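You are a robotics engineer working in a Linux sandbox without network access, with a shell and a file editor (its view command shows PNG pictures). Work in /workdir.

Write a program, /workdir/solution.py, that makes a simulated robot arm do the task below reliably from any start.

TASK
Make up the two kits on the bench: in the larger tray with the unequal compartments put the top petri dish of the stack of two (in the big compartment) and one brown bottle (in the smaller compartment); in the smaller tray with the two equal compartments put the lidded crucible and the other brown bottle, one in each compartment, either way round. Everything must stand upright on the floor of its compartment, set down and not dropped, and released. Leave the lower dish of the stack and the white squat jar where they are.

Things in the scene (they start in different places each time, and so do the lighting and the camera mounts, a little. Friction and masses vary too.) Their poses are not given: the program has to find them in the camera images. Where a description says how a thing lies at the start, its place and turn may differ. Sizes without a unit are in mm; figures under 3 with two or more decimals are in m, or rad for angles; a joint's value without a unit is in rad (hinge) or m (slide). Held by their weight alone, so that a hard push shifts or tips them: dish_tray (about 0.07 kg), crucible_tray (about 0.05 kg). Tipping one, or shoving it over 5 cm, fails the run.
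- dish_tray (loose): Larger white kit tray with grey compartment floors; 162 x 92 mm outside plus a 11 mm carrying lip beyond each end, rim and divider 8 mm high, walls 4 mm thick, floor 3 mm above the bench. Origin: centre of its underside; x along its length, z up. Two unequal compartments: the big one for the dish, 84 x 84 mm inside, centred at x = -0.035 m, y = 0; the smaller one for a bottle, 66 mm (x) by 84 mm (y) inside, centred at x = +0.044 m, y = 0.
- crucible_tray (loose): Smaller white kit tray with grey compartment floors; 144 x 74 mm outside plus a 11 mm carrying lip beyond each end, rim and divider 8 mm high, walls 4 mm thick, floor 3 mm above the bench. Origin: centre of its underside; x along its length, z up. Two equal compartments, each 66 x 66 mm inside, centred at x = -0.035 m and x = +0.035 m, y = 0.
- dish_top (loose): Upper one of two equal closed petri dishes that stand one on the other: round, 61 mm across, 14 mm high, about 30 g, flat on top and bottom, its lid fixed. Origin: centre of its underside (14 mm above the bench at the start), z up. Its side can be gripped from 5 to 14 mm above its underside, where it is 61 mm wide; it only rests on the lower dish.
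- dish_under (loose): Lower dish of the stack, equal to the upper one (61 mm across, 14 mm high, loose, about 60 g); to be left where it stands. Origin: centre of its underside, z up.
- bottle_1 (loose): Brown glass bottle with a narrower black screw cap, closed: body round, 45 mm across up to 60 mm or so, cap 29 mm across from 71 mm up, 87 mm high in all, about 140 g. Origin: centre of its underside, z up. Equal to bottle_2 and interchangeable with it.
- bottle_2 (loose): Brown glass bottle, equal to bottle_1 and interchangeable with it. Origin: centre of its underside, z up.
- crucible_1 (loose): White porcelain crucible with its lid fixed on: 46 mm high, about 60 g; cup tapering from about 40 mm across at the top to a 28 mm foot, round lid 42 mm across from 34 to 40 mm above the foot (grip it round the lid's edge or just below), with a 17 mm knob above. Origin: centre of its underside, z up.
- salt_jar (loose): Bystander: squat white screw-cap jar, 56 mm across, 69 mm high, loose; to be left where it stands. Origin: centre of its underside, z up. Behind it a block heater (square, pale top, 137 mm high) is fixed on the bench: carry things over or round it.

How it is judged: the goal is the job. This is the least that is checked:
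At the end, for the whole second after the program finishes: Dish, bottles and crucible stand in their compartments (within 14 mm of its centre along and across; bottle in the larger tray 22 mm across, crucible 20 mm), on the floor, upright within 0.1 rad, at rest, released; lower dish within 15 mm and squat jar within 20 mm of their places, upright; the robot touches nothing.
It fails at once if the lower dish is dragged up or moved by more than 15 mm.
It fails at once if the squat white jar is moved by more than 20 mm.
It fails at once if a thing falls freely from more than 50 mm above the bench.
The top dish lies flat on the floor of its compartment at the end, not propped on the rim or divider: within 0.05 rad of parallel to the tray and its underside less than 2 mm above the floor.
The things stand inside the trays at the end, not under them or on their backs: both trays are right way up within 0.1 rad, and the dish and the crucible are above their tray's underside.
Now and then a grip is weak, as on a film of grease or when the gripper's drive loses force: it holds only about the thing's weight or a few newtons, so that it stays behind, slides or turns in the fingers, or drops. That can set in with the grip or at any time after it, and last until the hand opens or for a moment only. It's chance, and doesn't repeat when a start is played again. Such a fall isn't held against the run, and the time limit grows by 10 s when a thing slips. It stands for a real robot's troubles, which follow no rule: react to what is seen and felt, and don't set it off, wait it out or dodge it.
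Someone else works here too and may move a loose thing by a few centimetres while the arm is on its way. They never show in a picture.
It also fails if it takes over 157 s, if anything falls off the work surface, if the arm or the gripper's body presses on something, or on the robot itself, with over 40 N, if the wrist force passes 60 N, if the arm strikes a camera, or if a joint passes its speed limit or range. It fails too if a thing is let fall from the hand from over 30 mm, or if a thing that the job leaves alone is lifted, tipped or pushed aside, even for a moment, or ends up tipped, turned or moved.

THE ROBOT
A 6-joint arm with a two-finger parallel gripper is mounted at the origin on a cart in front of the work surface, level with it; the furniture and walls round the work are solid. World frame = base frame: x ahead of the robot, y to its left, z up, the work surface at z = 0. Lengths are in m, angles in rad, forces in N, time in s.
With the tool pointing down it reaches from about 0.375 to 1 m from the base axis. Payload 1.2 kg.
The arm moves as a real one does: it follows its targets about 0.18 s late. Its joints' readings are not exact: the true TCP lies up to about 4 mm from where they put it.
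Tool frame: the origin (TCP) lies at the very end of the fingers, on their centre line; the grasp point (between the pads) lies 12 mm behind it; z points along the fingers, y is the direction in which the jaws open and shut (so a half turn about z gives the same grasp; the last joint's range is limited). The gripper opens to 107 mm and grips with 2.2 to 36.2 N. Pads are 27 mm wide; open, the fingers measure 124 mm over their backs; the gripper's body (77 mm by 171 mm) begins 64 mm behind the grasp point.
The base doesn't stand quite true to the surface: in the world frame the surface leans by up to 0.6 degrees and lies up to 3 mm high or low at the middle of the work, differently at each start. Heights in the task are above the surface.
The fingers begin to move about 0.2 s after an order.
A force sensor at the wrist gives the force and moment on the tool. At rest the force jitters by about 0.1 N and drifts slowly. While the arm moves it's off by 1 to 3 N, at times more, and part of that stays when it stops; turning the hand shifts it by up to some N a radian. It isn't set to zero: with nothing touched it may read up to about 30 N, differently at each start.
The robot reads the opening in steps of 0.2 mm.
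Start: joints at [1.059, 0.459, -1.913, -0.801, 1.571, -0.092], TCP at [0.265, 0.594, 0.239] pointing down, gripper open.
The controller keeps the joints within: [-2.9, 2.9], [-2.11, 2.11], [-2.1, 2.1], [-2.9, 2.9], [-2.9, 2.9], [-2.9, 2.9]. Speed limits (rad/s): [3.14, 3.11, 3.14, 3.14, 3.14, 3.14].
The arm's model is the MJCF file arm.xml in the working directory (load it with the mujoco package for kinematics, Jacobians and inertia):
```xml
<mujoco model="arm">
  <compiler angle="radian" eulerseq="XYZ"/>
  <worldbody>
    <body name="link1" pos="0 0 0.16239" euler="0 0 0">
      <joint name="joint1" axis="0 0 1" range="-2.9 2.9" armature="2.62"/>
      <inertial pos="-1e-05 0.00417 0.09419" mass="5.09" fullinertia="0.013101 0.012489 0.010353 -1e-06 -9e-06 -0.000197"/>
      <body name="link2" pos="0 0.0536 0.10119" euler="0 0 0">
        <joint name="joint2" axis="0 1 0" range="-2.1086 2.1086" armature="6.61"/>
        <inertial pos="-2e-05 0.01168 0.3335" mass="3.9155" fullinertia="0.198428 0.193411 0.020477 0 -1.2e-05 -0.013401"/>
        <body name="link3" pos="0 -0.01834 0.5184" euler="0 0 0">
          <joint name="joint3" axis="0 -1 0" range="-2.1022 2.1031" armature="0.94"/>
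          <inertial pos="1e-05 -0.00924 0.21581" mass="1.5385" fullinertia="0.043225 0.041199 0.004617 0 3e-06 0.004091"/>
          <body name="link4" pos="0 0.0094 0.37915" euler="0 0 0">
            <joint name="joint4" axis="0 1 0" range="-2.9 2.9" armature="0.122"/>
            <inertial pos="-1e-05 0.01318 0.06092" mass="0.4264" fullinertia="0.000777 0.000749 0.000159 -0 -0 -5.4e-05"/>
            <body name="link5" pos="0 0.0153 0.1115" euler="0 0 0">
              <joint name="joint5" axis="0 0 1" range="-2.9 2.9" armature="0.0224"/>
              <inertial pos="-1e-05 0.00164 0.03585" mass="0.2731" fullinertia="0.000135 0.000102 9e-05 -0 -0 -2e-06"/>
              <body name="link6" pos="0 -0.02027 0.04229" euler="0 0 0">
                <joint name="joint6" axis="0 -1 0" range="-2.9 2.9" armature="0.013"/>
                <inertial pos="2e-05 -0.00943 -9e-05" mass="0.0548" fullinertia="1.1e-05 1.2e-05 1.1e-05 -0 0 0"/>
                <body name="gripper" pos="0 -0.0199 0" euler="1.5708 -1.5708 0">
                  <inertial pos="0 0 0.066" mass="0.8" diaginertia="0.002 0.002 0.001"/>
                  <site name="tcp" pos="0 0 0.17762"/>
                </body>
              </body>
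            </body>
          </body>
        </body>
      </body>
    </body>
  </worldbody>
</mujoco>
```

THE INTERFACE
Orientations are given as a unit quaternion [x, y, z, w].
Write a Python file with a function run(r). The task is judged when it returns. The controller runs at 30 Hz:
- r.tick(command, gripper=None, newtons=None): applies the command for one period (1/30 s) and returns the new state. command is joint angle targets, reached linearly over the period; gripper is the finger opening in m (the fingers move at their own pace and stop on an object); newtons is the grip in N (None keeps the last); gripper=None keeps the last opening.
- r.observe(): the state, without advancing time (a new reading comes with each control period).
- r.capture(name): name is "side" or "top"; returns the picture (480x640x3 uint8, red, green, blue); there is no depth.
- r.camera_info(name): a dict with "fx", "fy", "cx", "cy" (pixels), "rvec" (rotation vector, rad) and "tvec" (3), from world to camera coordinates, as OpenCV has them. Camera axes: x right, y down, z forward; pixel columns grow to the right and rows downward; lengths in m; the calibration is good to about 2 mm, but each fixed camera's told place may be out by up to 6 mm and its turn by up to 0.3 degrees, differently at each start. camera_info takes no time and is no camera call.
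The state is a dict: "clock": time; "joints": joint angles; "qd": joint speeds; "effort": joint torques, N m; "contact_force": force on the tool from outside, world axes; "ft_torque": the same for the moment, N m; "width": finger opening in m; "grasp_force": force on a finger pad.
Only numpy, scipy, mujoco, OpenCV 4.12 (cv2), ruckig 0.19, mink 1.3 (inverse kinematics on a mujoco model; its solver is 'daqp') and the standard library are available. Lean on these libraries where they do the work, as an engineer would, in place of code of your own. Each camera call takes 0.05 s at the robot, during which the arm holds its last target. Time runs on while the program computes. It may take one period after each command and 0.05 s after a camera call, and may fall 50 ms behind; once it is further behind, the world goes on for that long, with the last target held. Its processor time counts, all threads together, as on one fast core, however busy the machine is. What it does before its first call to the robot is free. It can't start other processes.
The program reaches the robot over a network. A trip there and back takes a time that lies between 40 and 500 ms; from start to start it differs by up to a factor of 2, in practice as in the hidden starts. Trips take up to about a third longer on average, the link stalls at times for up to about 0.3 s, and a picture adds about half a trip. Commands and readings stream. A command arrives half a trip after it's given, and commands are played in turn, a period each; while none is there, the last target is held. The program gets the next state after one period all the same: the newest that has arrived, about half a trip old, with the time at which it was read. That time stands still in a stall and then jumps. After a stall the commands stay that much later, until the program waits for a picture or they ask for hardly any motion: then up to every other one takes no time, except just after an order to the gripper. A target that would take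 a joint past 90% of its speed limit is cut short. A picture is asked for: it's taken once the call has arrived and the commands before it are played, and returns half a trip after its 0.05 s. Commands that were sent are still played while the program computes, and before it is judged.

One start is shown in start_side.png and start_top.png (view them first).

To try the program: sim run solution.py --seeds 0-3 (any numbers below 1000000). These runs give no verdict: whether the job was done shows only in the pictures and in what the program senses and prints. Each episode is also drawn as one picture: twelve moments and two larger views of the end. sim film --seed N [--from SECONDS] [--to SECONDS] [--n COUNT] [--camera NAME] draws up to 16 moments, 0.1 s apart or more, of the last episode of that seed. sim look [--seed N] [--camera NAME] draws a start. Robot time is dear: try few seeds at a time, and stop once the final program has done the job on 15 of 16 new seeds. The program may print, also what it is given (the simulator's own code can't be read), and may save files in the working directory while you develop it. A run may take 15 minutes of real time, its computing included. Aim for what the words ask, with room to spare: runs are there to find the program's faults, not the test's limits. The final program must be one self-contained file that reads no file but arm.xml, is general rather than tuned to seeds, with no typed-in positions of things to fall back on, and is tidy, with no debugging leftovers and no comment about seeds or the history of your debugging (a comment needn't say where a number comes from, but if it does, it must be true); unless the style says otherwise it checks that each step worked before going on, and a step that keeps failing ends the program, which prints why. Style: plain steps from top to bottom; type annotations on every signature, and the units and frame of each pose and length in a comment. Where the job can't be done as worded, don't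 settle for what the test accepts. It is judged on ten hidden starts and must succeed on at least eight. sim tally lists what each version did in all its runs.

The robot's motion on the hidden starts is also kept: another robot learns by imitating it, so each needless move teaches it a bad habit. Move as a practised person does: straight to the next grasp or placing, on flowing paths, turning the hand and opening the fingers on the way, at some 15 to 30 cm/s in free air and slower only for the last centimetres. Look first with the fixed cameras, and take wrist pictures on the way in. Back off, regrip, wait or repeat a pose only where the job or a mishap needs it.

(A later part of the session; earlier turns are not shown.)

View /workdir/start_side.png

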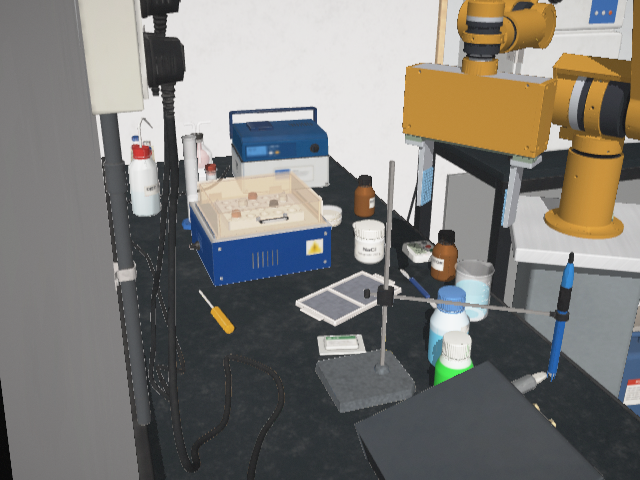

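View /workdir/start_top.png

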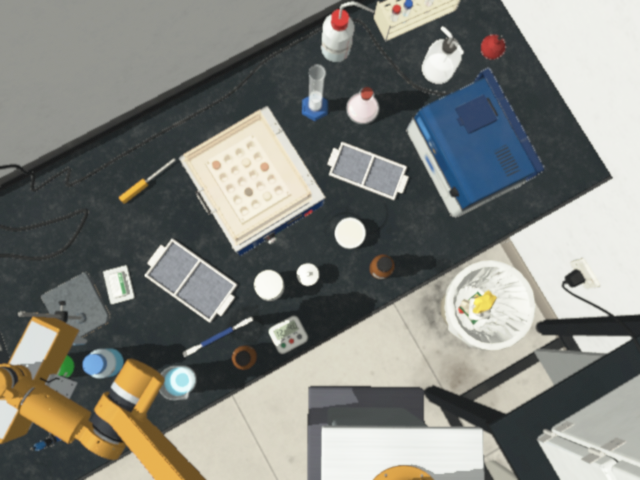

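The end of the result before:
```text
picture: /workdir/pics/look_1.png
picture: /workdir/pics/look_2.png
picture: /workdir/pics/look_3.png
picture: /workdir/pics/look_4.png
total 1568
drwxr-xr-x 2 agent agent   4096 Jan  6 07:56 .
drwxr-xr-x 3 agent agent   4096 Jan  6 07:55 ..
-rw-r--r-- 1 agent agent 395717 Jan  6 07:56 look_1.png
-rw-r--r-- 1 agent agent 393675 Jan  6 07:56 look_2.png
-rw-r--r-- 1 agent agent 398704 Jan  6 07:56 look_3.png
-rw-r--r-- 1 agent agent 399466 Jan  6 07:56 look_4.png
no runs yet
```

```bash
cd /workdir; mkdir -p data; cat > grab.py <<'E'
import numpy as np, cv2, pickle, time, os
def run(r):
    n=len([f for f in os.listdir('data') if f.endswith('.pkl')])
    s=r.observe(); print(s)
    d={'s':s}
    for c in ('top','side'):
        d[c]=r.capture(c); d[c+'_info']=r.camera_info(c); print(c,d[c+'_info'], r.observe()['clock'])
    d['top2']=r.capture('top')
    pickle.dump(d,open(f'data/g{time.time():.3f}_{os.getpid()}.pkl','wb'))
E
sim run grab.py --seeds 0-7; ls data pics
```

View /workdir/pics/look_1.png

```text
seed 0: ran (2.22 s)
  peaks (forces smoothed over 0.04 s; joint_speed as a share of its limit): {'wrist_N': 0.02, 'joint_speed': 0.0}
  printed:
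    {'clock': 0.0, 'joints': array([ 1.05859047,  0.45912168, -1.91291296, -0.80003595,  1.57080474,
           -0.09242524]), 'qd': array([ 9.91894324e-04, -5.17103444e-04, -1.88355170e-03, -9.66441027e-04,
           -1.36987566e-03,  2.40605685e-05]), 'effort': array([-3.26181603e-03, -2.08844593e+01,  8.91469410e+00, -2.00494345e+00,
           -1.48264826e-02,  2.07332773e-02]), 'contact_force': array([  5.80822719,  11.1861167 , -18.73819315]), 'ft_torque': array([ 0.26312674, -0.3355127 , -0.11780888]), 'grasp_force': 0.0, 'width': 0.106757}
    top {'fx': 676.5864889590955, 'fy': 676.5864889590955, 'cx': 315.74436787307593, 'cy': 238.1111352926839, 'rvec': array([ 2.15034321, -2.14520589,  0.1453281 ]), 'tvec': array([0.21035079, 0.54607614, 1.28443692])} 0.2
    side {'fx': 671.5050270015465, 'fy': 671.5050270015465, 'cx': 323.5204340182282, 'cy': 227.14125880011503, 'rvec': array([ 0.23310886, -2.5069164 ,  1.67152522]), 'tvec': array([0.55175441, 0.0045258 , 1.42040219])} 0.5083
seed 1: ran (2.23 s)
  peaks (forces smoothed over 0.04 s; joint_speed as a share of its limit): {'wrist_N': 0.02, 'joint_speed': 0.0}
  printed:
    {'clock': 0.0, 'joints': array([ 1.05860527,  0.45912694, -1.91328136, -0.80004704,  1.57080942,
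           -0.09239432]), 'qd': array([-0.00025419,  0.00035007, -0.00148066,  0.00054916,  0.00124673,
            0.00150868]), 'effort': array([ -0.1109765 , -20.77885175,   8.26268401,  -2.00432423,
             0.03949867,   0.04828594]), 'contact_force': array([  1.67207056, -10.6478638 ,  -4.83145975]), 'ft_torque': array([-0.10615779,  0.05030821, -0.13452862]), 'grasp_force': 0.0, 'width': 0.106757}
    top {'fx': 676.5864889590955, 'fy': 676.5864889590955, 'cx': 315.74436787307593, 'cy': 238.1111352926839, 'rvec': array([ 2.14918132, -2.19015222,  0.12196457]), 'tvec': array([0.20430663, 0.50956142, 1.29670769])} 0.2167
    side {'fx': 671.5050270015465, 'fy': 671.5050270015465, 'cx': 323.5204340182282, 'cy': 227.14125880011503, 'rvec': array([ 0.22739296, -2.53788566,  1.66678935]), 'tvec': array([ 5.44960130e-01, -1.30828971e-03,  1.44160189e+00])} 0.5083
seed 2: ran (2.29 s)
  peaks (forces smoothed over 0.04 s; joint_speed as a share of its limit): {'wrist_N': 0.03, 'joint_speed': 0.0}
  printed:
    {'clock': 0.0, 'joints': array([ 1.05861698,  0.45913359, -1.91327162, -0.80003672,  1.57079409,
           -0.09238501]), 'qd': array([-0.00049401, -0.00066473,  0.00095705,  0.00070127,  0.00163208,
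           -0.00056419]), 'effort': array([ 2.85575125e-02, -2.10342582e+01,  8.15314335e+00, -2.00418618e+00,
           -9.08708971e-03, -3.73506519e-02]), 'contact_force': array([ -0.43406315,  -4.07080797, -16.07630293]), 'ft_torque': array([ 0.15671556,  0.21052751, -0.05626785]), 'grasp_force': 0.0, 'width': 0.106757}
    top {'fx': 676.5864889590955, 'fy': 676.5864889590955, 'cx': 315.74436787307593, 'cy': 238.1111352926839, 'rvec': array([ 2.11258088, -2.17723568,  0.13424453]), 'tvec': array([0.21519781, 0.52314998, 1.30714242])} 0.2667
    side {'fx': 671.5050270015465, 'fy': 671.5050270015465, 'cx': 323.5204340182282, 'cy': 227.14125880011503, 'rvec': array([ 0.22358136, -2.51359889,  1.64580729]), 'tvec': array([ 0.58009722, -0.00747564,  1.41904265])} 0.575
seed 3: ran (2.18 s)
  peaks (forces smoothed over 0.04 s; joint_speed as a share of its limit): {'wrist_N': 0.02, 'joint_speed': 0.0}
  printed:
    {'clock': 0.0, 'joints': array([ 1.05860034,  0.4591323 , -1.91293304, -0.80003968,  1.5708165 ,
           -0.09240054]), 'qd': array([-8.04006968e-04,  8.82081560e-04,  3.24656140e-04, -8.76282467e-05,
           -6.58438765e-04, -1.01013981e-03]), 'effort': array([ 1.76263851e-01, -2.11236801e+01,  8.88088370e+00, -1.94555157e+00,
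            2.36396382e-02, -7.32619377e-03]), 'contact_force': array([ 5.27498768, -0.02145129,  0.49214631]), 'ft_torque': array([-0.00386155, -0.06865823, -0.03001518]), 'grasp_force': 0.0, 'width': 0.106757}
    top {'fx': 676.5864889590955, 'fy': 676.5864889590955, 'cx': 315.74436787307593, 'cy': 238.1111352926839, 'rvec': array([ 2.13648616, -2.16410986,  0.13495668]), 'tvec': array([0.20558177, 0.52312586, 1.30191877])} 0.2167
    side {'fx': 671.5050270015465, 'fy': 671.5050270015465, 'cx': 323.5204340182282, 'cy': 227.14125880011503, 'rvec': array([ 0.2967747 , -2.51940151,  1.65935029]), 'tvec': array([0.56791114, 0.00945072, 1.41340779])} 0.5
seed 4: ran (2.13 s)
  peaks (forces smoothed over 0.04 s; joint_speed as a share of its limit): {'wrist_N': 0.02, 'joint_speed': 0.0}
  printed:
    {'clock': 0.0, 'joints': array([ 1.05860653,  0.45912753, -1.91327699, -0.80002816,  1.57081023,
           -0.09240121]), 'qd': array([-0.00022533,  0.00019788, -0.0004452 , -0.00141054, -0.00100682,
            0.00053038]), 'effort': array([ -0.07641994, -20.86785328,   8.22214483,  -1.99255484,
            -0.05708018,  -0.02840935]), 'contact_force': array([-13.12798282,  -1.09777863,  -3.97114383]), 'ft_torque': array([ 0.01254854,  0.40658275, -0.13982064]), 'grasp_force': 0.0, 'width': 0.106757}
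    top {'fx': 676.5864889590955, 'fy': 676.5864889590955, 'cx': 315.74436787307593, 'cy': 238.1111352926839, 'rvec': array([ 2.12034707, -2.18986435,  0.15506594]), 'tvec': array([0.20751427, 0.54306514, 1.28145959])} 0.2
    side {'fx': 671.5050270015465, 'fy': 671.5050270015465, 'cx': 323.5204340182282, 'cy': 227.14125880011503, 'rvec': array([ 0.30380782, -2.51740803,  1.68766123]), 'tvec': array([0.56972387, 0.04625789, 1.43130666])} 0.4833
seed 5: ran (2.54 s)
  peaks (forces smoothed over 0.04 s; joint_speed as a share of its limit): {'wrist_N': 0.03, 'joint_speed': 0.0}
  printed:
    {'clock': 0.0, 'joints': array([ 1.05860794,  0.45912155, -1.91327801, -0.80005662,  1.5708145 ,
           -0.09241569]), 'qd': array([ 0.00048277,  0.00196848, -0.00068461, -0.00193999,  0.00071257,
           -0.0001787 ]), 'effort': array([ -0.02591086, -21.17789838,   8.08577264,  -1.95940701,
            -0.07191013,   0.02415428]), 'contact_force': array([  2.56919305, -13.16054605,  -2.56987479]), 'ft_torque': array([-0.80053172, -0.26403996,  0.54275368]), 'grasp_force': 0.0, 'width': 0.106757}
    top {'fx': 676.5864889590955, 'fy': 676.5864889590955, 'cx': 315.74436787307593, 'cy': 238.1111352926839, 'rvec': array([ 2.12089901, -2.16434076,  0.15077506]), 'tvec': array([0.20668099, 0.53059201, 1.30196626])} 0.4417
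    side {'fx': 671.5050270015465, 'fy': 671.5050270015465, 'cx': 323.5204340182282, 'cy': 227.14125880011503, 'rvec': array([ 0.20434122, -2.53354818,  1.64577506]), 'tvec': array([ 0.55726161, -0.02382447,  1.42079423])} 0.7917
seed 6: ran (2.13 s)
  peaks (forces smoothed over 0.04 s; joint_speed as a share of its limit): {'wrist_N': 0.02, 'joint_speed': 0.0}
  printed:
    {'clock': 0.0, 'joints': array([ 1.05859247,  0.45911455, -1.91328028, -0.80004318,  1.57079306,
           -0.09238722]), 'qd': array([-0.00093404,  0.00142163,  0.0001225 , -0.00104775, -0.00062596,
            0.0004249 ]), 'effort': array([ -0.13958044, -20.91715201,   8.21375143,  -1.941816  ,
             0.03657479,   0.02320316]), 'contact_force': array([-5.8485113 , 14.87872121,  1.65814912]), 'ft_torque': array([0.38797005, 0.13847668, 0.06450486]), 'grasp_force': 0.0, 'width': 0.106757}
    top {'fx': 676.5864889590955, 'fy': 676.5864889590955, 'cx': 315.74436787307593, 'cy': 238.1111352926839, 'rvec': array([ 2.17982466, -2.12919126,  0.12911343]), 'tvec': array([0.17705342, 0.52835878, 1.31614788])} 0.175
    side {'fx': 671.5050270015465, 'fy': 671.5050270015465, 'cx': 323.5204340182282, 'cy': 227.14125880011503, 'rvec': array([ 0.26540257, -2.53622538,  1.6458929 ]), 'tvec': array([ 5.60054617e-01, -3.70740591e-04,  1.42402350e+00])} 0.4833
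seed 7: ran (2.24 s)
  peaks (forces smoothed over 0.04 s; joint_speed as a share of its limit): {'wrist_N': 0.03, 'joint_speed': 0.0}
  printed:
    {'clock': 0.0, 'joints': array([ 1.05859139,  0.45852509, -1.91328098, -0.80005919,  1.57080674,
           -0.09241193]), 'qd': array([-7.11021843e-04, -1.27015784e-04, -1.40456636e-05,  1.34666059e-04,
            1.48239728e-03, -1.03276750e-03]), 'effort': array([  0.06916898, -23.39959232,   8.09485209,  -1.8845967 ,
            -0.04667286,  -0.07214618]), 'contact_force': array([  3.12555861, -10.4508967 ,   1.15994313]), 'ft_torque': array([-0.21673426, -0.07025752, -0.00925852]), 'grasp_force': 0.0, 'width': 0.106757}
    top {'fx': 676.5864889590955, 'fy': 676.5864889590955, 'cx': 315.74436787307593, 'cy': 238.1111352926839, 'rvec': array([ 2.14859942, -2.18039897,  0.15680974]), 'tvec': array([0.18388465, 0.52048739, 1.28646808])} 0.2083
    side {'fx': 671.5050270015465, 'fy': 671.5050270015465, 'cx': 323.5204340182282, 'cy': 227.14125880011503, 'rvec': array([ 0.28377092, -2.50992989,  1.67999764]), 'tvec': array([0.55847116, 0.02693476, 1.39524745])} 0.5333
8 run
data:
g1799222218.004_955.pkl
g1799222218.229_959.pkl
g1799222218.521_957.pkl
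g1799222218.936_953.pkl
g1799222229.510_992.pkl
g1799222229.551_986.pkl
g1799222229.755_989.pkl
g1799222230.468_995.pkl

pics:
look_1.png
look_2.png
look_3.png
look_4.png
```

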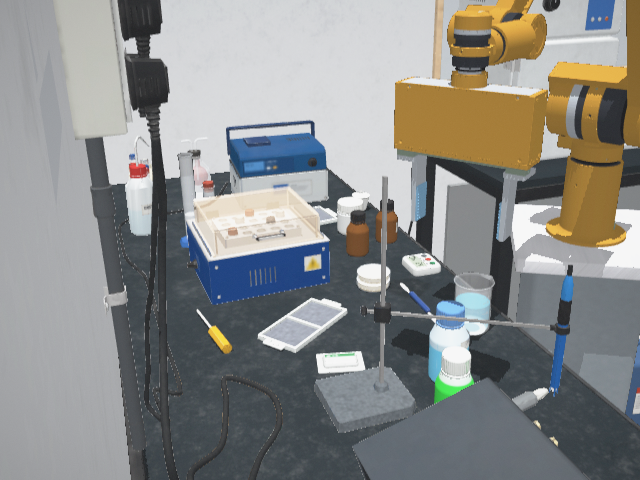

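```bash
cd /workdir; cat > mont.py <<'E'
import pickle,glob,cv2,numpy as np
D=[pickle.load(open(f,'rb')) for f in sorted(glob.glob('data/g*.pkl'))]
for i,d in enumerate(D):
    print(i,d['top_info']['tvec'])
    for c in('top','side'):
        I=d[c+'_info'];R=cv2.Rodrigues(I['rvec'])[0];print('  ',c,-R.T@I['tvec'],R[2])
t=[cv2.resize(d['top'][100:400,110:470],None,fx=2,fy=2,interpolation=cv2.INTER_CUBIC) for d in D]
cv2.imwrite('pics/m_top1.png',np.vstack([np.hstack(t[0:2]),np.hstack(t[2:4])])[...,::-1])
cv2.imwrite('pics/m_top2.png',np.vstack([np.hstack(t[4:6]),np.hstack(t[6:8])])[...,::-1])
t=[cv2.resize(d['side'][140:380,230:510],None,fx=1.7,fy=1.7,interpolation=cv2.INTER_CUBIC) for d in D]
cv2.imwrite('pics/m_side.png',np.vstack([np.hstack(t[0:4]),np.hstack(t[4:8])])[...,::-1])
E
python mont.py
```

View /workdir/pics/m_top1.png

View /workdir/pics/m_top2.png

View /workdir/pics/m_side.png

```text
0 [0.20430663 0.50956142 1.29670769]
   top [0.37323072 0.20413446 1.34233857] [ 0.10587312 -0.00716844 -0.99435381]
   side [0.30251864 1.39911389 0.571106  ] [ 0.16213365 -0.90321864 -0.39737735]
1 [0.20558177 0.52312586 1.30191877]
   top [0.35011497 0.19152549 1.36075512] [ 0.13133172  0.00547384 -0.99132337]
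   side [0.2742605  1.38967837 0.56027596] [ 0.19832316 -0.89637961 -0.39644863]
2 [0.21519781 0.52314998 1.30714242]
   top [0.34598367 0.18637339 1.36900605] [ 0.13642907  0.00964061 -0.99060293]
   side [0.30187092 1.38980393 0.57233705] [ 0.18791543 -0.89821887 -0.39735457]
3 [0.21035079 0.54607614 1.28443692]
   top [0.36257848 0.20658562 1.34836346] [ 0.13834129  0.00383344 -0.9903772 ]
   side [0.28030409 1.39073245 0.55613728] [ 0.18392744 -0.90516748 -0.38320038]
4 [0.17705342 0.52835878 1.31614788]
   top [0.35628017 0.18068362 1.37228788] [ 0.12432489  0.00647384 -0.99222044]
   side [0.28715655 1.38774933 0.57723233] [ 0.18339032 -0.89444059 -0.40785295]
5 [0.20751427 0.54306514 1.28145959]
   top [0.3721789  0.20396937 1.34164077] [ 0.13456175 -0.01068333 -0.99084762]
   side [0.290175   1.40108181 0.57282813] [ 0.18919579 -0.90422769 -0.38285407]
6 [0.20668099 0.53059201 1.30196626]
   top [0.33898573 0.19004218 1.36687004] [ 0.14586125  0.00435276 -0.98929548]
   side [0.30885105 1.38379248 0.56523779] [ 0.16789875 -0.89891919 -0.40466566]
7 [0.18388465 0.52048739 1.28646808]
   top [0.35717023 0.20145835 1.33849347] [ 0.12593433 -0.0191523  -0.99185369]
   side [0.27944741 1.37035685 0.55078329] [ 0.19249192 -0.90365012 -0.3825746 ]
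```

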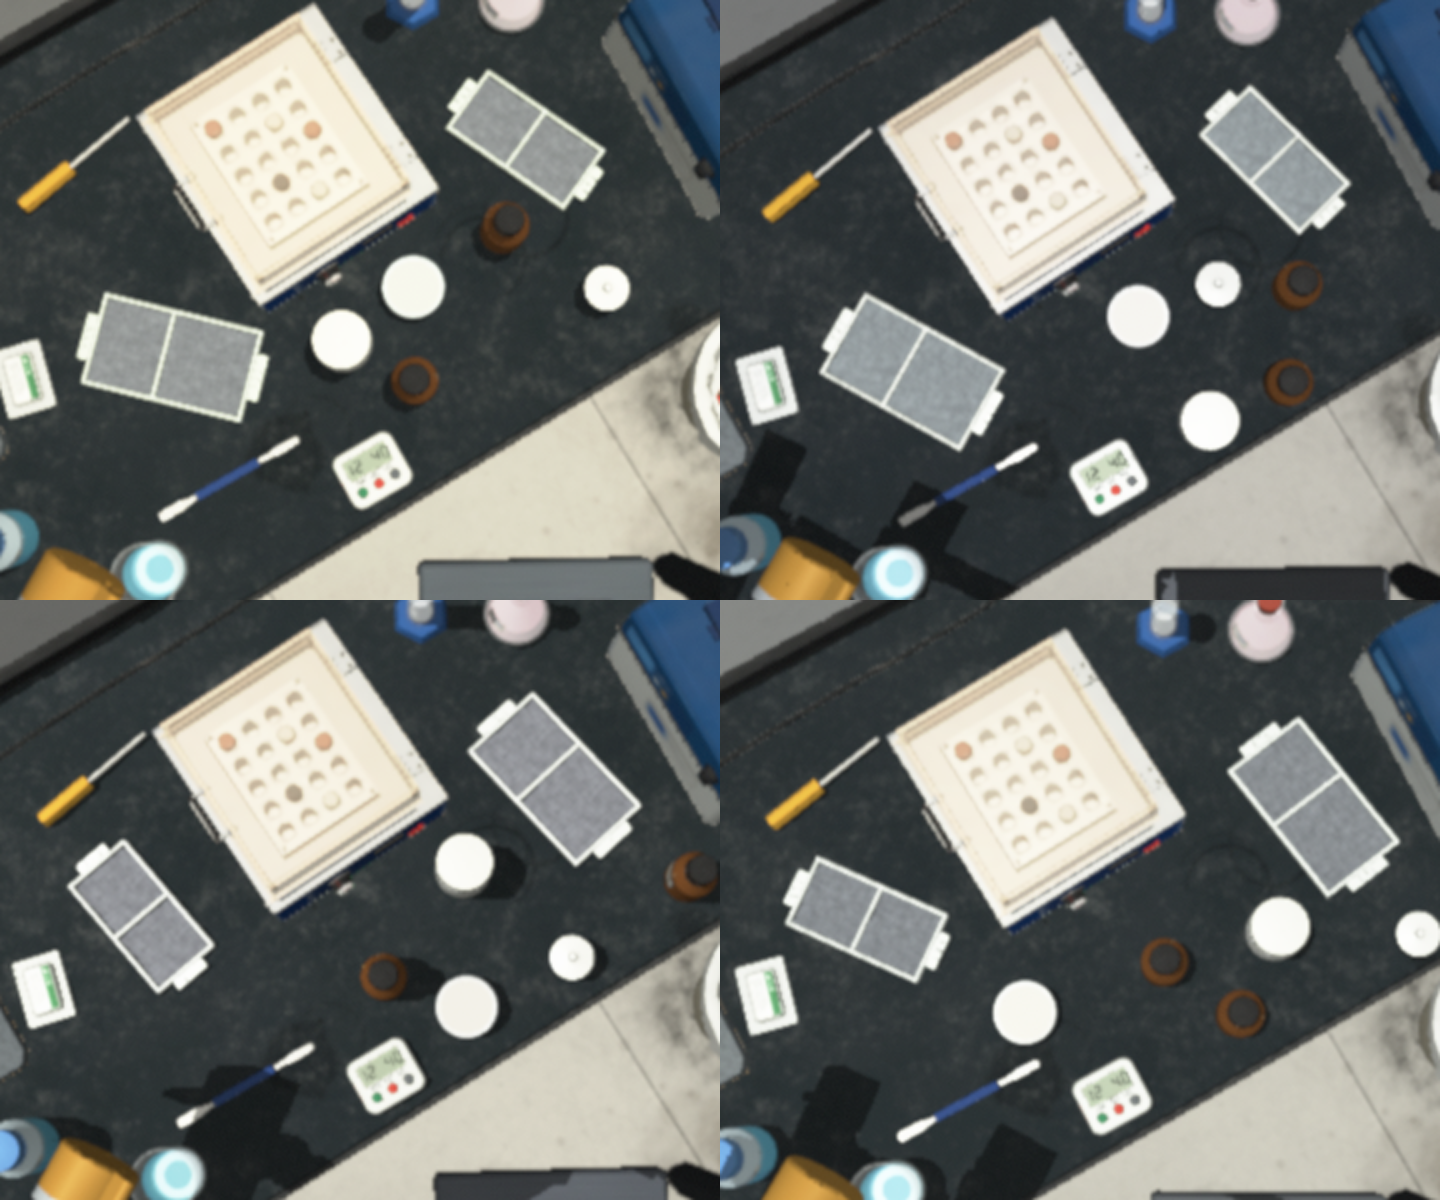

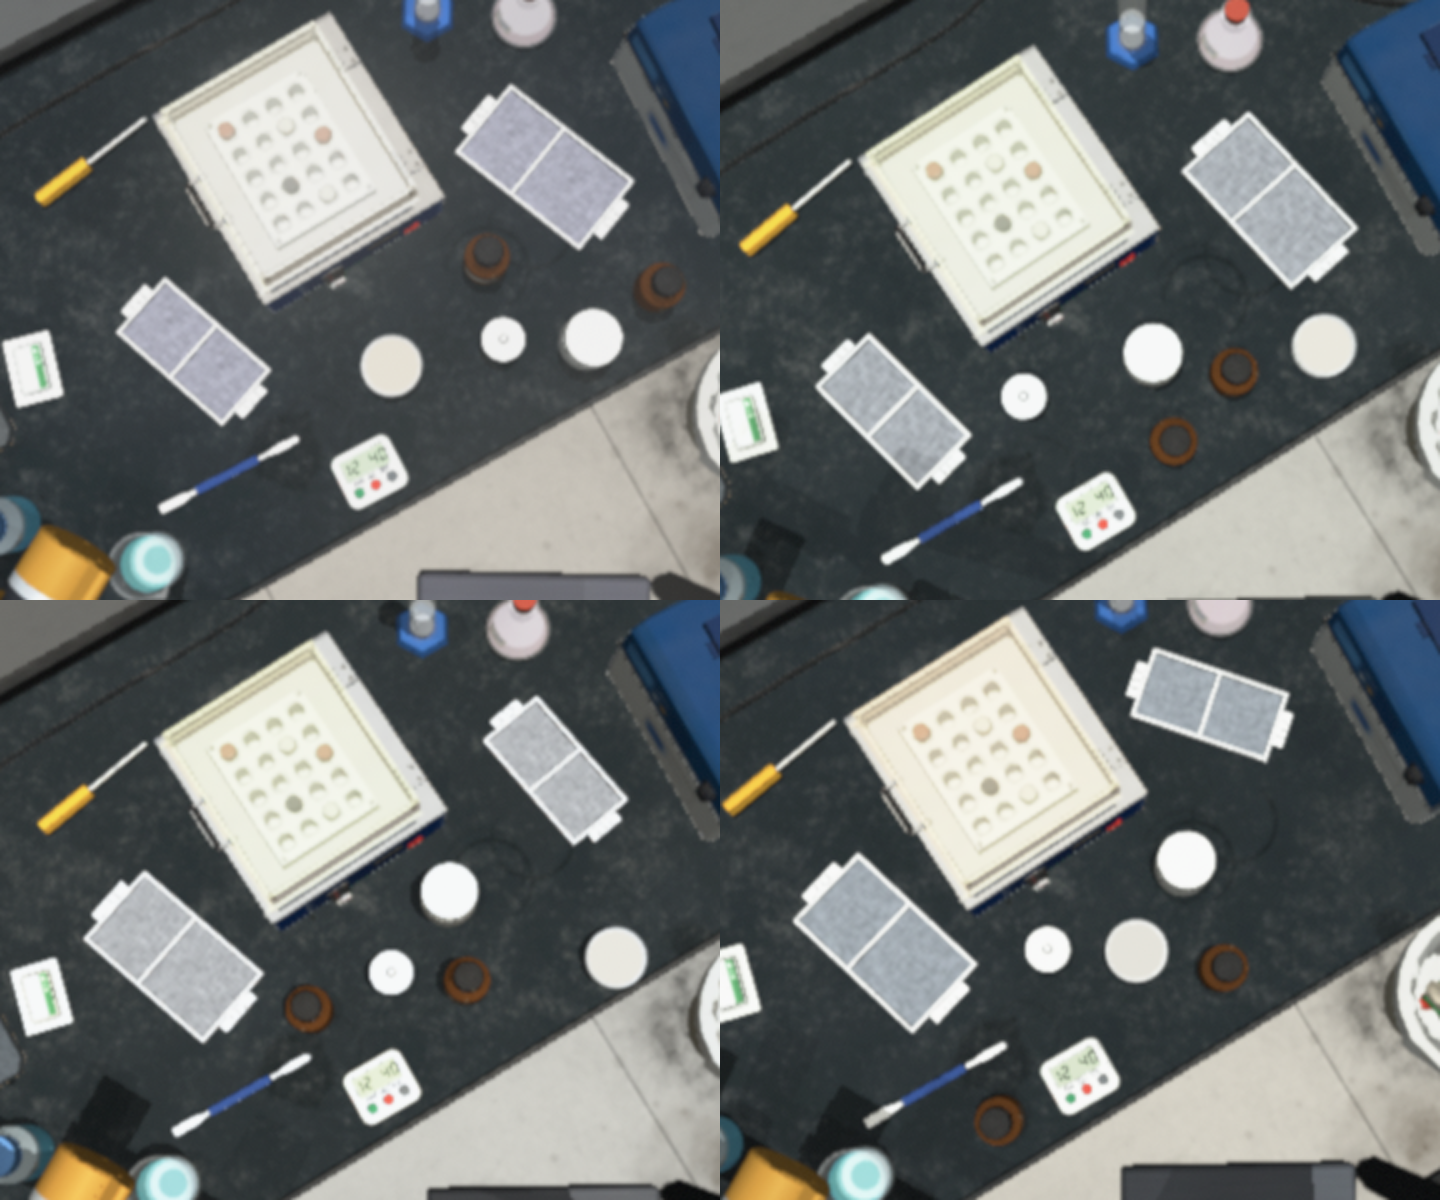

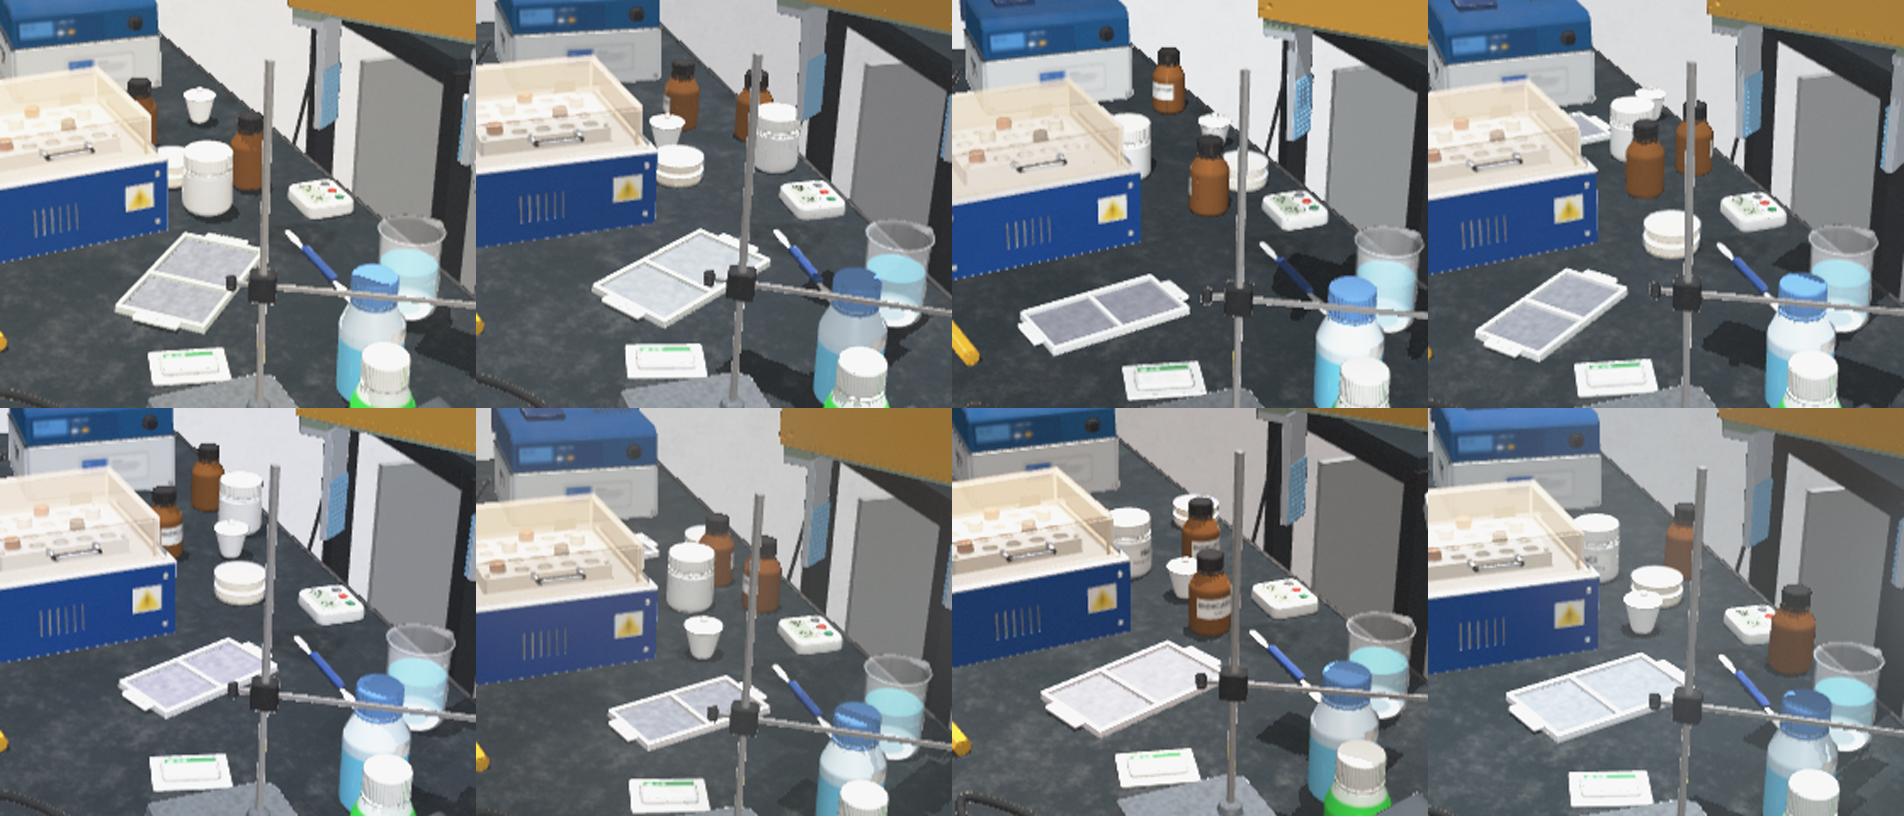

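```bash
cd /workdir; cat > rect.py <<'E'
import pickle,glob,cv2,numpy as np
D=[pickle.load(open(f,'rb')) for f in sorted(glob.glob('data/g*.pkl'))]
def proj(I,P):
    R=cv2.Rodrigues(I['rvec'])[0];c=P@R.T+I['tvec'];return np.stack([I['fx']*c[...,0]/c[...,2]+I['cx'],I['fy']*c[...,1]/c[...,2]+I['cy']],-1)
X,Y=np.meshgrid(np.arange(1.0,0.1,-.001),np.arange(0.85,-0.45,-.001),indexing='ij')
o=[]
for d in D:
    uv=proj(d['top_info'],np.stack([X,Y,0*X],-1)).astype('f4')
    o.append(cv2.remap(d['top'],uv[...,0],uv[...,1],cv2.INTER_CUBIC))
m=np.mean(o,0).astype('u1')
for x in np.arange(.2,1,.1): 
    r=int(round((1-x)*1000)); cv2.line(m,(0,r),(1300,r),(255,255,0),1); cv2.putText(m,f'{x:.1f}',(0,r),0,.5,(255,0,0))
for y in np.arange(-.4,.85,.1):
    c=int(round((.85-y)*1000)); cv2.line(m,(c,0),(c,900),(255,255,0),1); cv2.putText(m,f'{y:.1f}',(c,12),0,.5,(255,0,0))
cv2.imwrite('pics/rect.png',m[...,::-1])
d=D[0]
print(np.abs(d['top'].astype(int)-d['top2']).mean())
a=cv2.resize(d['top'][280:480,0:200],None,fx=4,fy=4,interpolation=cv2.INTER_CUBIC)
b=cv2.resize(d['side'][40:240,380:580],None,fx=4,fy=4,interpolation=cv2.INTER_CUBIC)
cv2.imwrite('pics/grip.png',np.hstack([a,b])[...,::-1])
E
python rect.py
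```

View /workdir/pics/rect.png

View /workdir/pics/grip.png

```text
0.5006369357638889
```

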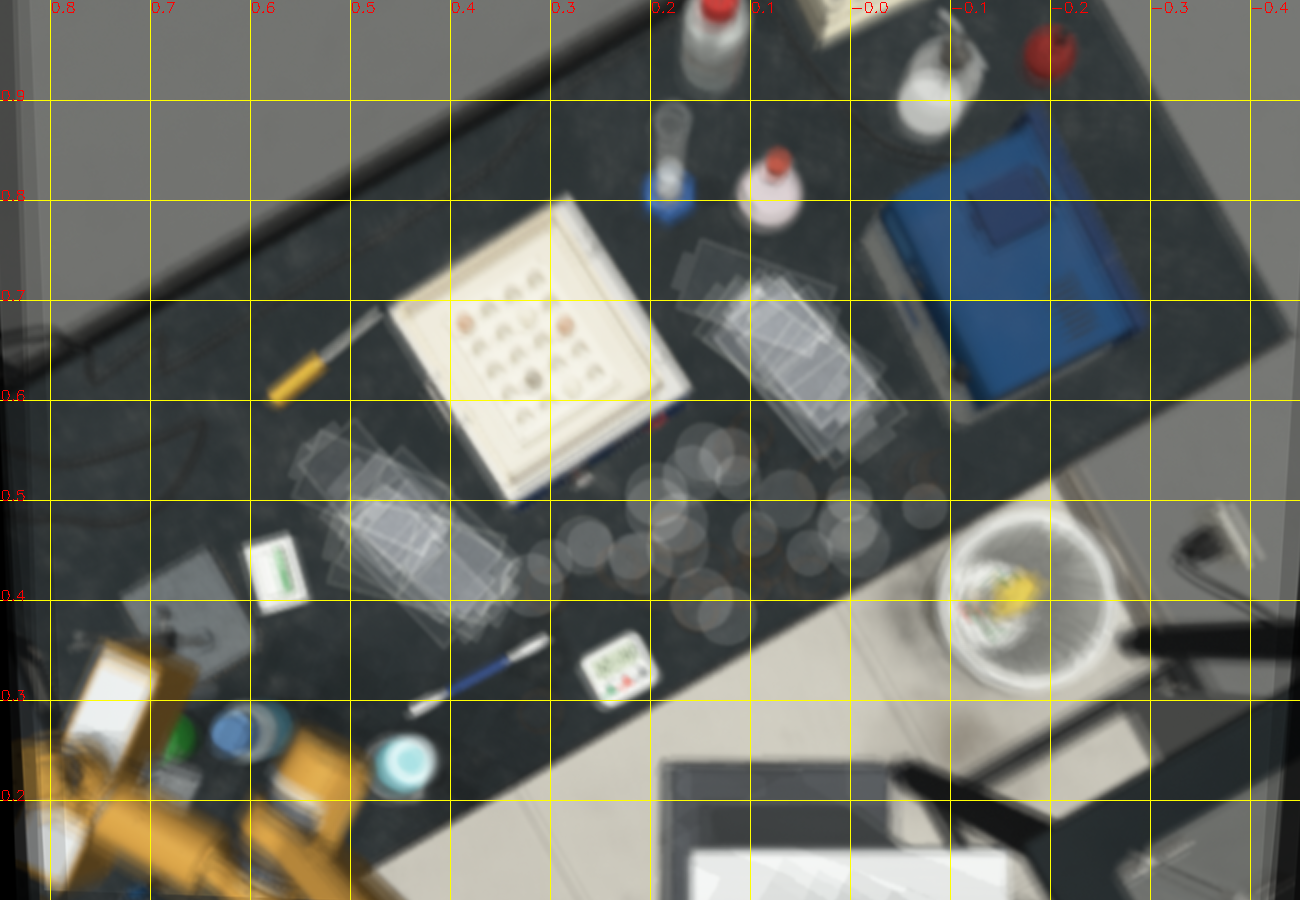

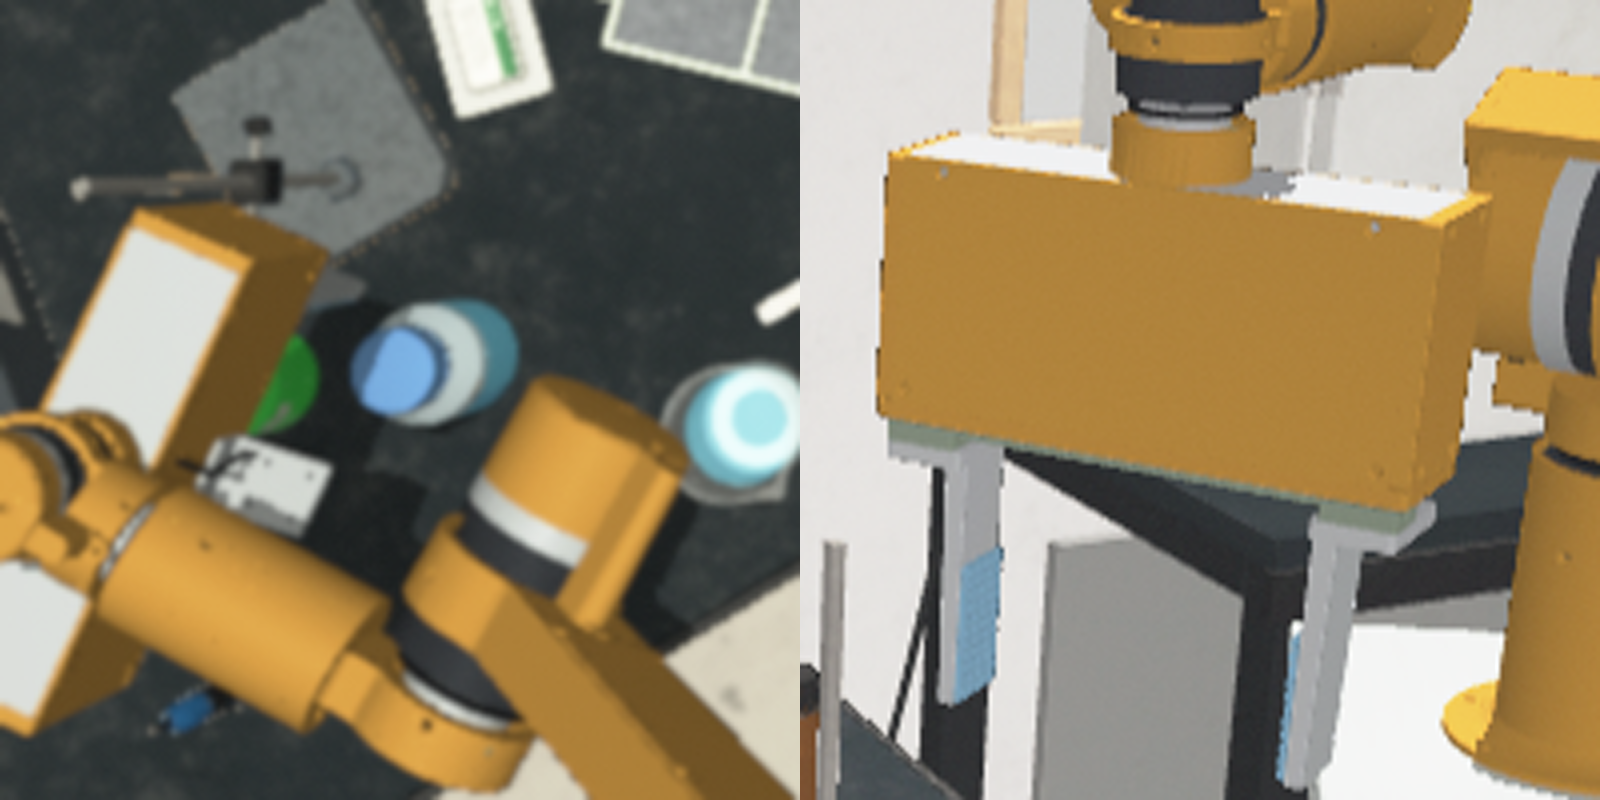

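```bash
cd /workdir; cat > explore.py <<'E'
import numpy as np, cv2, pickle, time, os, mujoco, mink
M=mujoco.MjModel.from_xml_path('arm.xml')
cfg=mink.Configuration(M); task=mink.FrameTask('tcp','site',1.0,1.0)
def Rz(yaw):
    c,s=np.cos(yaw),np.sin(yaw); return np.array([[c,s,0],[s,-c,0],[0,0,-1.]])
def fk(q):
    cfg.update(q); T=cfg.get_transform_frame_to_world('tcp','site'); R=T.rotation().as_matrix()
    return np.r_[T.translation(),np.arctan2(R[1,0],R[0,0])]
def ik(p,q):
    cfg.update(q); task.set_target(mink.SE3.from_rotation_and_translation(mink.SO3.from_matrix(Rz(p[3])),p[:3]))
    for _ in range(3): cfg.integrate_inplace(mink.solve_ik(cfg,[task],1.0,'daqp',1e-8),1.0)
    return cfg.q.copy()
def run(r):
    log=[];pics=[]
    s=r.observe(); S={'q':s['joints'].copy()}; S['p']=fk(S['q']); print(S['p'])
    def tick(p,**k):
        S['q']=ik(p,S['q']);S['p']=np.array(p); s=r.tick(S['q'],**k); log.append((np.array(p),fk(s['joints']),s,k)); return s
    def move(p,v=.2):
        a=S['p'].copy();p=np.array(p,float);T=max(np.linalg.norm(p[:3]-a[:3])/v*1.5,abs(p[3]-a[3])*1.2,.5);n=int(T*30)
        for i in range(1,n+1):
            u=i/n;tick(a+(p-a)*(10*u**3-15*u**4+6*u**5))
    def hold(n,**k):
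        for _ in range(n): tick(S['p'],**k);k={}
    def pic():
        d={}
        for c in('top','side'): d[c]=r.capture(c);d[c+'_info']=r.camera_info(c)
        d['s']=r.observe();d['q']=S['q'].copy();d['p']=S['p'].copy();pics.append(d);return d
    y0=S['p'][3]
    d=pic()
    for p in [(.36,.40,.2,y0),(.42,.3,.17,y0-.8),(.45,.2,.12,y0-.6),(.45,.2,.12,y0-1.6),(.45,.2,.12,y0-.6-np.pi+.6),(.47,.08,.12,y0-1.2),(.5,-.03,.12,y0-.6),(.63,.04,.12,y0-1.),(.42,.1,.15,y0-1.),(.42,.42,.15,y0-.2)]:
        move(p);hold(12);pic()
    hold(40,gripper=0.0,newtons=10);pic()
    move((.345,.48,.15,y0));move((.345,.48,.02,y0));hold(15);pic()
    f0=np.mean([l[2]['contact_force'][2] for l in log[-5:]])
    p=S['p'].copy()
    while p[2]>-.012:
        p[2]-=.008/30;s=tick(p)
        if s['contact_force'][2]-f0>3:break
    print('touch',p,fk(s['joints']))
    hold(15);pic();move((.345,.48,.15,y0));hold(30,gripper=.1)
    pickle.dump((log,pics),open(f'data/e{time.time():.3f}.pkl','wb'))
E
sim run explore.py --seeds 1-2; ls pics
```

```text
seed 1: ran (37.42 s)
  peaks (forces smoothed over 0.04 s; joint_speed as a share of its limit): {'wrist_N': 56.66, 'joint_speed': 0.56}
  printed:
    [0.26477132 0.59327564 0.23785294 1.15099603]
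    touch [3.45000000e-01 4.80000000e-01 1.06666667e-03 1.15099603e+00] [0.35939244 0.50017013 0.00203143 1.15130845]
seed 2: stopped at 33.50 s: the force at the wrist passed 60 N (33.5 s)
  peaks (forces smoothed over 0.04 s; joint_speed as a share of its limit): {'wrist_N': 61.18, 'joint_speed': 0.56}; upsets: ['dish_tray was moved 19 mm at 13.8 s']
  printed:
    [0.26476843 0.59327916 0.23785112 1.15099843]
    touch [3.45000000e-01 4.80000000e-01 2.66666667e-04 1.15099843e+00] [0.3594118  0.50016883 0.00209691 1.15129058]
seed 1 drawn, picture: /workdir/pics/film_10_1.png
seed 2 drawn, picture: /workdir/pics/film_10_2.png
2 run
film_10_1.png
film_10_2.png
grip.png
look_1.png
look_2.png
look_3.png
look_4.png
m_side.png
m_top1.png
m_top2.png
rect.png
```

```bash
cd /workdir; ls data; cat > an1.py <<'E'
import pickle,glob,cv2,numpy as np
np.set_printoptions(precision=4,suppress=True,linewidth=200)
log,pics=pickle.load(open(sorted(glob.glob('data/e*.pkl'))[0],'rb'))
for d in pics: print(round(d['s']['clock'],2),d['p'],d['s']['joints'],d['s']['joints']-d['q'])
i0=[i for i,l in enumerate(log) if 'gripper' in l[3]]
for i in i0:
  print([(round(l[2]['clock']-log[i][2]['clock'],2),round(l[2]['width'],4),round(l[2]['grasp_force'],1)) for l in log[i:i+40:2]])
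k=np.argmin([l[0][2] for l in log])
for l in log[k-15:k+25]: print(round(l[2]['clock'],3),l[0][2].round(4),l[1][2].round(4),l[2]['contact_force'])
E
python an1.py
```

View /workdir/pics/film_10_2.png

```text
e1799222447.846.pkl
g1799222218.004_955.pkl
g1799222218.229_959.pkl
g1799222218.521_957.pkl
g1799222218.936_953.pkl
g1799222229.510_992.pkl
g1799222229.551_986.pkl
g1799222229.755_989.pkl
g1799222230.468_995.pkl
0.51 [0.2648 0.5933 0.2379 1.151 ] [ 1.0586  0.4591 -1.9133 -0.8001  1.5708 -0.0924] [ 0.  0.  0. -0. -0. -0.]
3.22 [0.36  0.4   0.2   1.151] [ 0.7352  0.3986 -2.1014 -0.9177  1.5698 -0.4159] [ 0.     -0.      0.0008 -0.      0.     -0.    ]
5.2 [0.42  0.3   0.17  0.351] [ 0.5189  0.4482 -2.1014 -0.96    1.5691  0.1678] [ 0.0001 -0.0002  0.0008  0.     -0.0001 -0.    ]
7.08 [0.45  0.2   0.12  0.551] [ 0.3193  0.559  -2.1015 -1.0633  1.5685 -0.2319] [ 0.0001 -0.0004  0.0007 -0.      0.      0.    ]
9.28 [ 0.45   0.2    0.12  -0.449] [ 0.3189  0.5594 -2.1015 -1.0633  1.5685  0.7682] [-0.0002 -0.      0.0007  0.      0.      0.    ]
12.14 [ 0.45    0.2     0.12   -1.9906] [ 0.3191  0.5594 -2.1015 -1.0632  1.5685  2.3098] [-0.     -0.      0.0007  0.      0.      0.    ]
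15.45 [ 0.47   0.08   0.12  -0.049] [ 0.0693  0.5481 -2.1015 -1.0482  1.5681  0.1183] [ 0.      0.      0.0007 -0.     -0.0001 -0.    ]
17.32 [ 0.5   -0.03   0.12   0.551] [-0.1587  0.5651 -2.1015 -1.071   1.5686 -0.7099] [ 0.0002 -0.0001  0.0007  0.0001 -0.     -0.    ]
19.46 [0.63  0.04  0.12  0.151] [-0.0318  0.6404 -2.0519 -1.1211  1.5709 -0.1827] [-0.     -0.0001 -0.0005 -0.      0.0001 -0.    ]
22.12 [0.42  0.1   0.15  0.151] [ 0.1311  0.4149 -2.1014 -0.9055  1.5675 -0.0198] [-0.      0.      0.0008  0.     -0.      0.    ]
25.49 [0.42  0.42  0.15  0.951] [ 0.6862  0.5499 -2.1015 -1.0784  1.5705 -0.2648] [-0.     -0.      0.0007  0.     -0.     -0.    ]
27.54 [0.42  0.42  0.15  0.951] [ 0.6863  0.5499 -2.1015 -1.0784  1.5706 -0.2648] [-0.     -0.      0.0007  0.      0.     -0.    ]
30.32 [0.345 0.48  0.02  1.151] [ 0.8504  0.8416 -2.1015 -1.3678  1.5703 -0.3006] [ 0.     -0.0001  0.0007  0.      0.     -0.    ]
33.8 [0.345  0.48   0.0011 1.151 ] [ 0.8505  0.8786 -2.1016 -1.406   1.5701 -0.3012] [ 0.0003 -0.0065  0.0006  0.0056 -0.0002 -0.0004]
[(0.0, 0.1068, 0.0), (0.07, 0.1068, 0.0), (0.13, 0.1068, 0.0), (0.2, 0.1068, 0.0), (0.27, 0.1068, 0.0), (0.34, 0.1068, 0.0), (0.4, 0.1033, 0.0), (0.47, 0.0923, 0.0), (0.53, 0.079, 0.0), (0.6, 0.0651, 0.0), (0.67, 0.0512, 0.0), (0.73, 0.0371, 0.0), (0.8, 0.0231, 0.0), (0.85, 0.0127, 0.0), (0.93, 0.0023, 0.0), (0.99, 0.0006, 0.0), (1.07, 0.0005, 0.0), (1.13, 0.0005, 0.0), (1.2, 0.0005, 0.0), (1.25, 0.0005, 0.0)]
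[(0.0, 0.0005, 0.0), (0.07, 0.0005, 0.0), (0.13, 0.0005, 0.0), (0.17, 0.0005, 0.0), (0.26, 0.0005, 0.0), (0.33, 0.0005, 0.0), (0.38, 0.0029, 0.0), (0.47, 0.0166, 0.0), (0.52, 0.0266, 0.0), (0.6, 0.0439, 0.0), (0.67, 0.0578, 0.0), (0.74, 0.0735, 0.0), (0.8, 0.0859, 0.0), (0.86, 0.0956, 0.0), (0.93, 0.0991, 0.0)]
32.2 0.0051 0.0059 [  1.5797 -10.6161  -4.6749]
32.233 0.0048 0.0057 [  1.5194 -10.7135  -4.4428]
32.267 0.0045 0.0054 [  1.5128 -10.591   -4.439 ]
32.283 0.0043 0.0052 [  1.6966 -10.6028  -4.6266]
32.317 0.004 0.005 [  1.4397 -10.7046  -4.514 ]
32.358 0.0037 0.0046 [  1.3882 -10.465   -4.2888]
32.392 0.0035 0.0043 [  1.8391 -10.4707  -4.7024]
32.425 0.0032 0.004 [  1.6522 -10.2728  -4.6869]
32.458 0.0029 0.0038 [  1.4587 -10.2881  -4.3968]
32.492 0.0027 0.0035 [  1.4518 -10.2698  -4.4988]
32.525 0.0024 0.0032 [  1.7633 -10.4534  -4.403 ]
32.55 0.0021 0.003 [  1.4466 -10.504   -4.4626]
32.575 0.0019 0.0028 [  1.7605 -10.5622  -4.5735]
32.608 0.0016 0.0025 [  1.5439 -10.6211  -4.5039]
32.642 0.0013 0.0022 [  1.7536 -10.4836  -4.6143]
32.683 0.0011 0.002 [ -3.8821 -17.1922   7.8118]
32.725 0.0011 0.002 [ -5.9907 -19.5926  10.7812]
32.75 0.0011 0.002 [ -6.5993 -20.3746  10.8981]
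32.783 0.0011 0.002 [ -8.1906 -22.0783  13.4487]
32.825 0.0011 0.002 [-11.2612 -26.0593  19.4108]
32.858 0.0011 0.002 [-13.5211 -28.5957  22.8144]
32.892 0.0011 0.002 [-15.3635 -30.6038  26.0559]
32.925 0.0011 0.0019 [-17.5533 -33.4067  29.9213]
32.958 0.0011 0.0019 [-19.7915 -35.6185  33.0705]
32.992 0.0011 0.0019 [-21.0222 -36.8533  34.7947]
33.025 0.0011 0.0019 [-21.5608 -37.8412  35.7356]
33.058 0.0011 0.0019 [-22.1067 -38.5622  36.371 ]
33.1 0.0011 0.0019 [-22.6377 -38.8339  36.7976]
33.125 0.0011 0.0019 [-22.8517 -39.071   37.0169]
33.158 0.0011 0.0019 [-22.9295 -39.316   37.1441]
33.192 0.0011 0.0019 [-22.9492 -39.3739  37.2019]
33.85 0.0011 0.0019 [-22.9441 -39.7443  37.349 ]
33.892 0.0014 0.0019 [-23.165  -39.7303  37.4147]
33.908 0.002 0.0019 [-23.2094 -39.6663  37.5364]
33.942 0.0033 0.0019 [-23.2936 -39.5358  37.2626]
33.975 0.0051 0.0019 [-23.1599 -39.7582  37.3565]
34.017 0.0078 0.0019 [-23.31   -39.5358  37.285 ]
34.05 0.0111 0.0019 [-23.2007 -39.7816  37.419 ]
34.083 0.0153 0.0019 [-23.3289 -39.6322  37.3292]
34.117 0.0203 0.0019 [-23.3284 -39.4808  37.4437]
```

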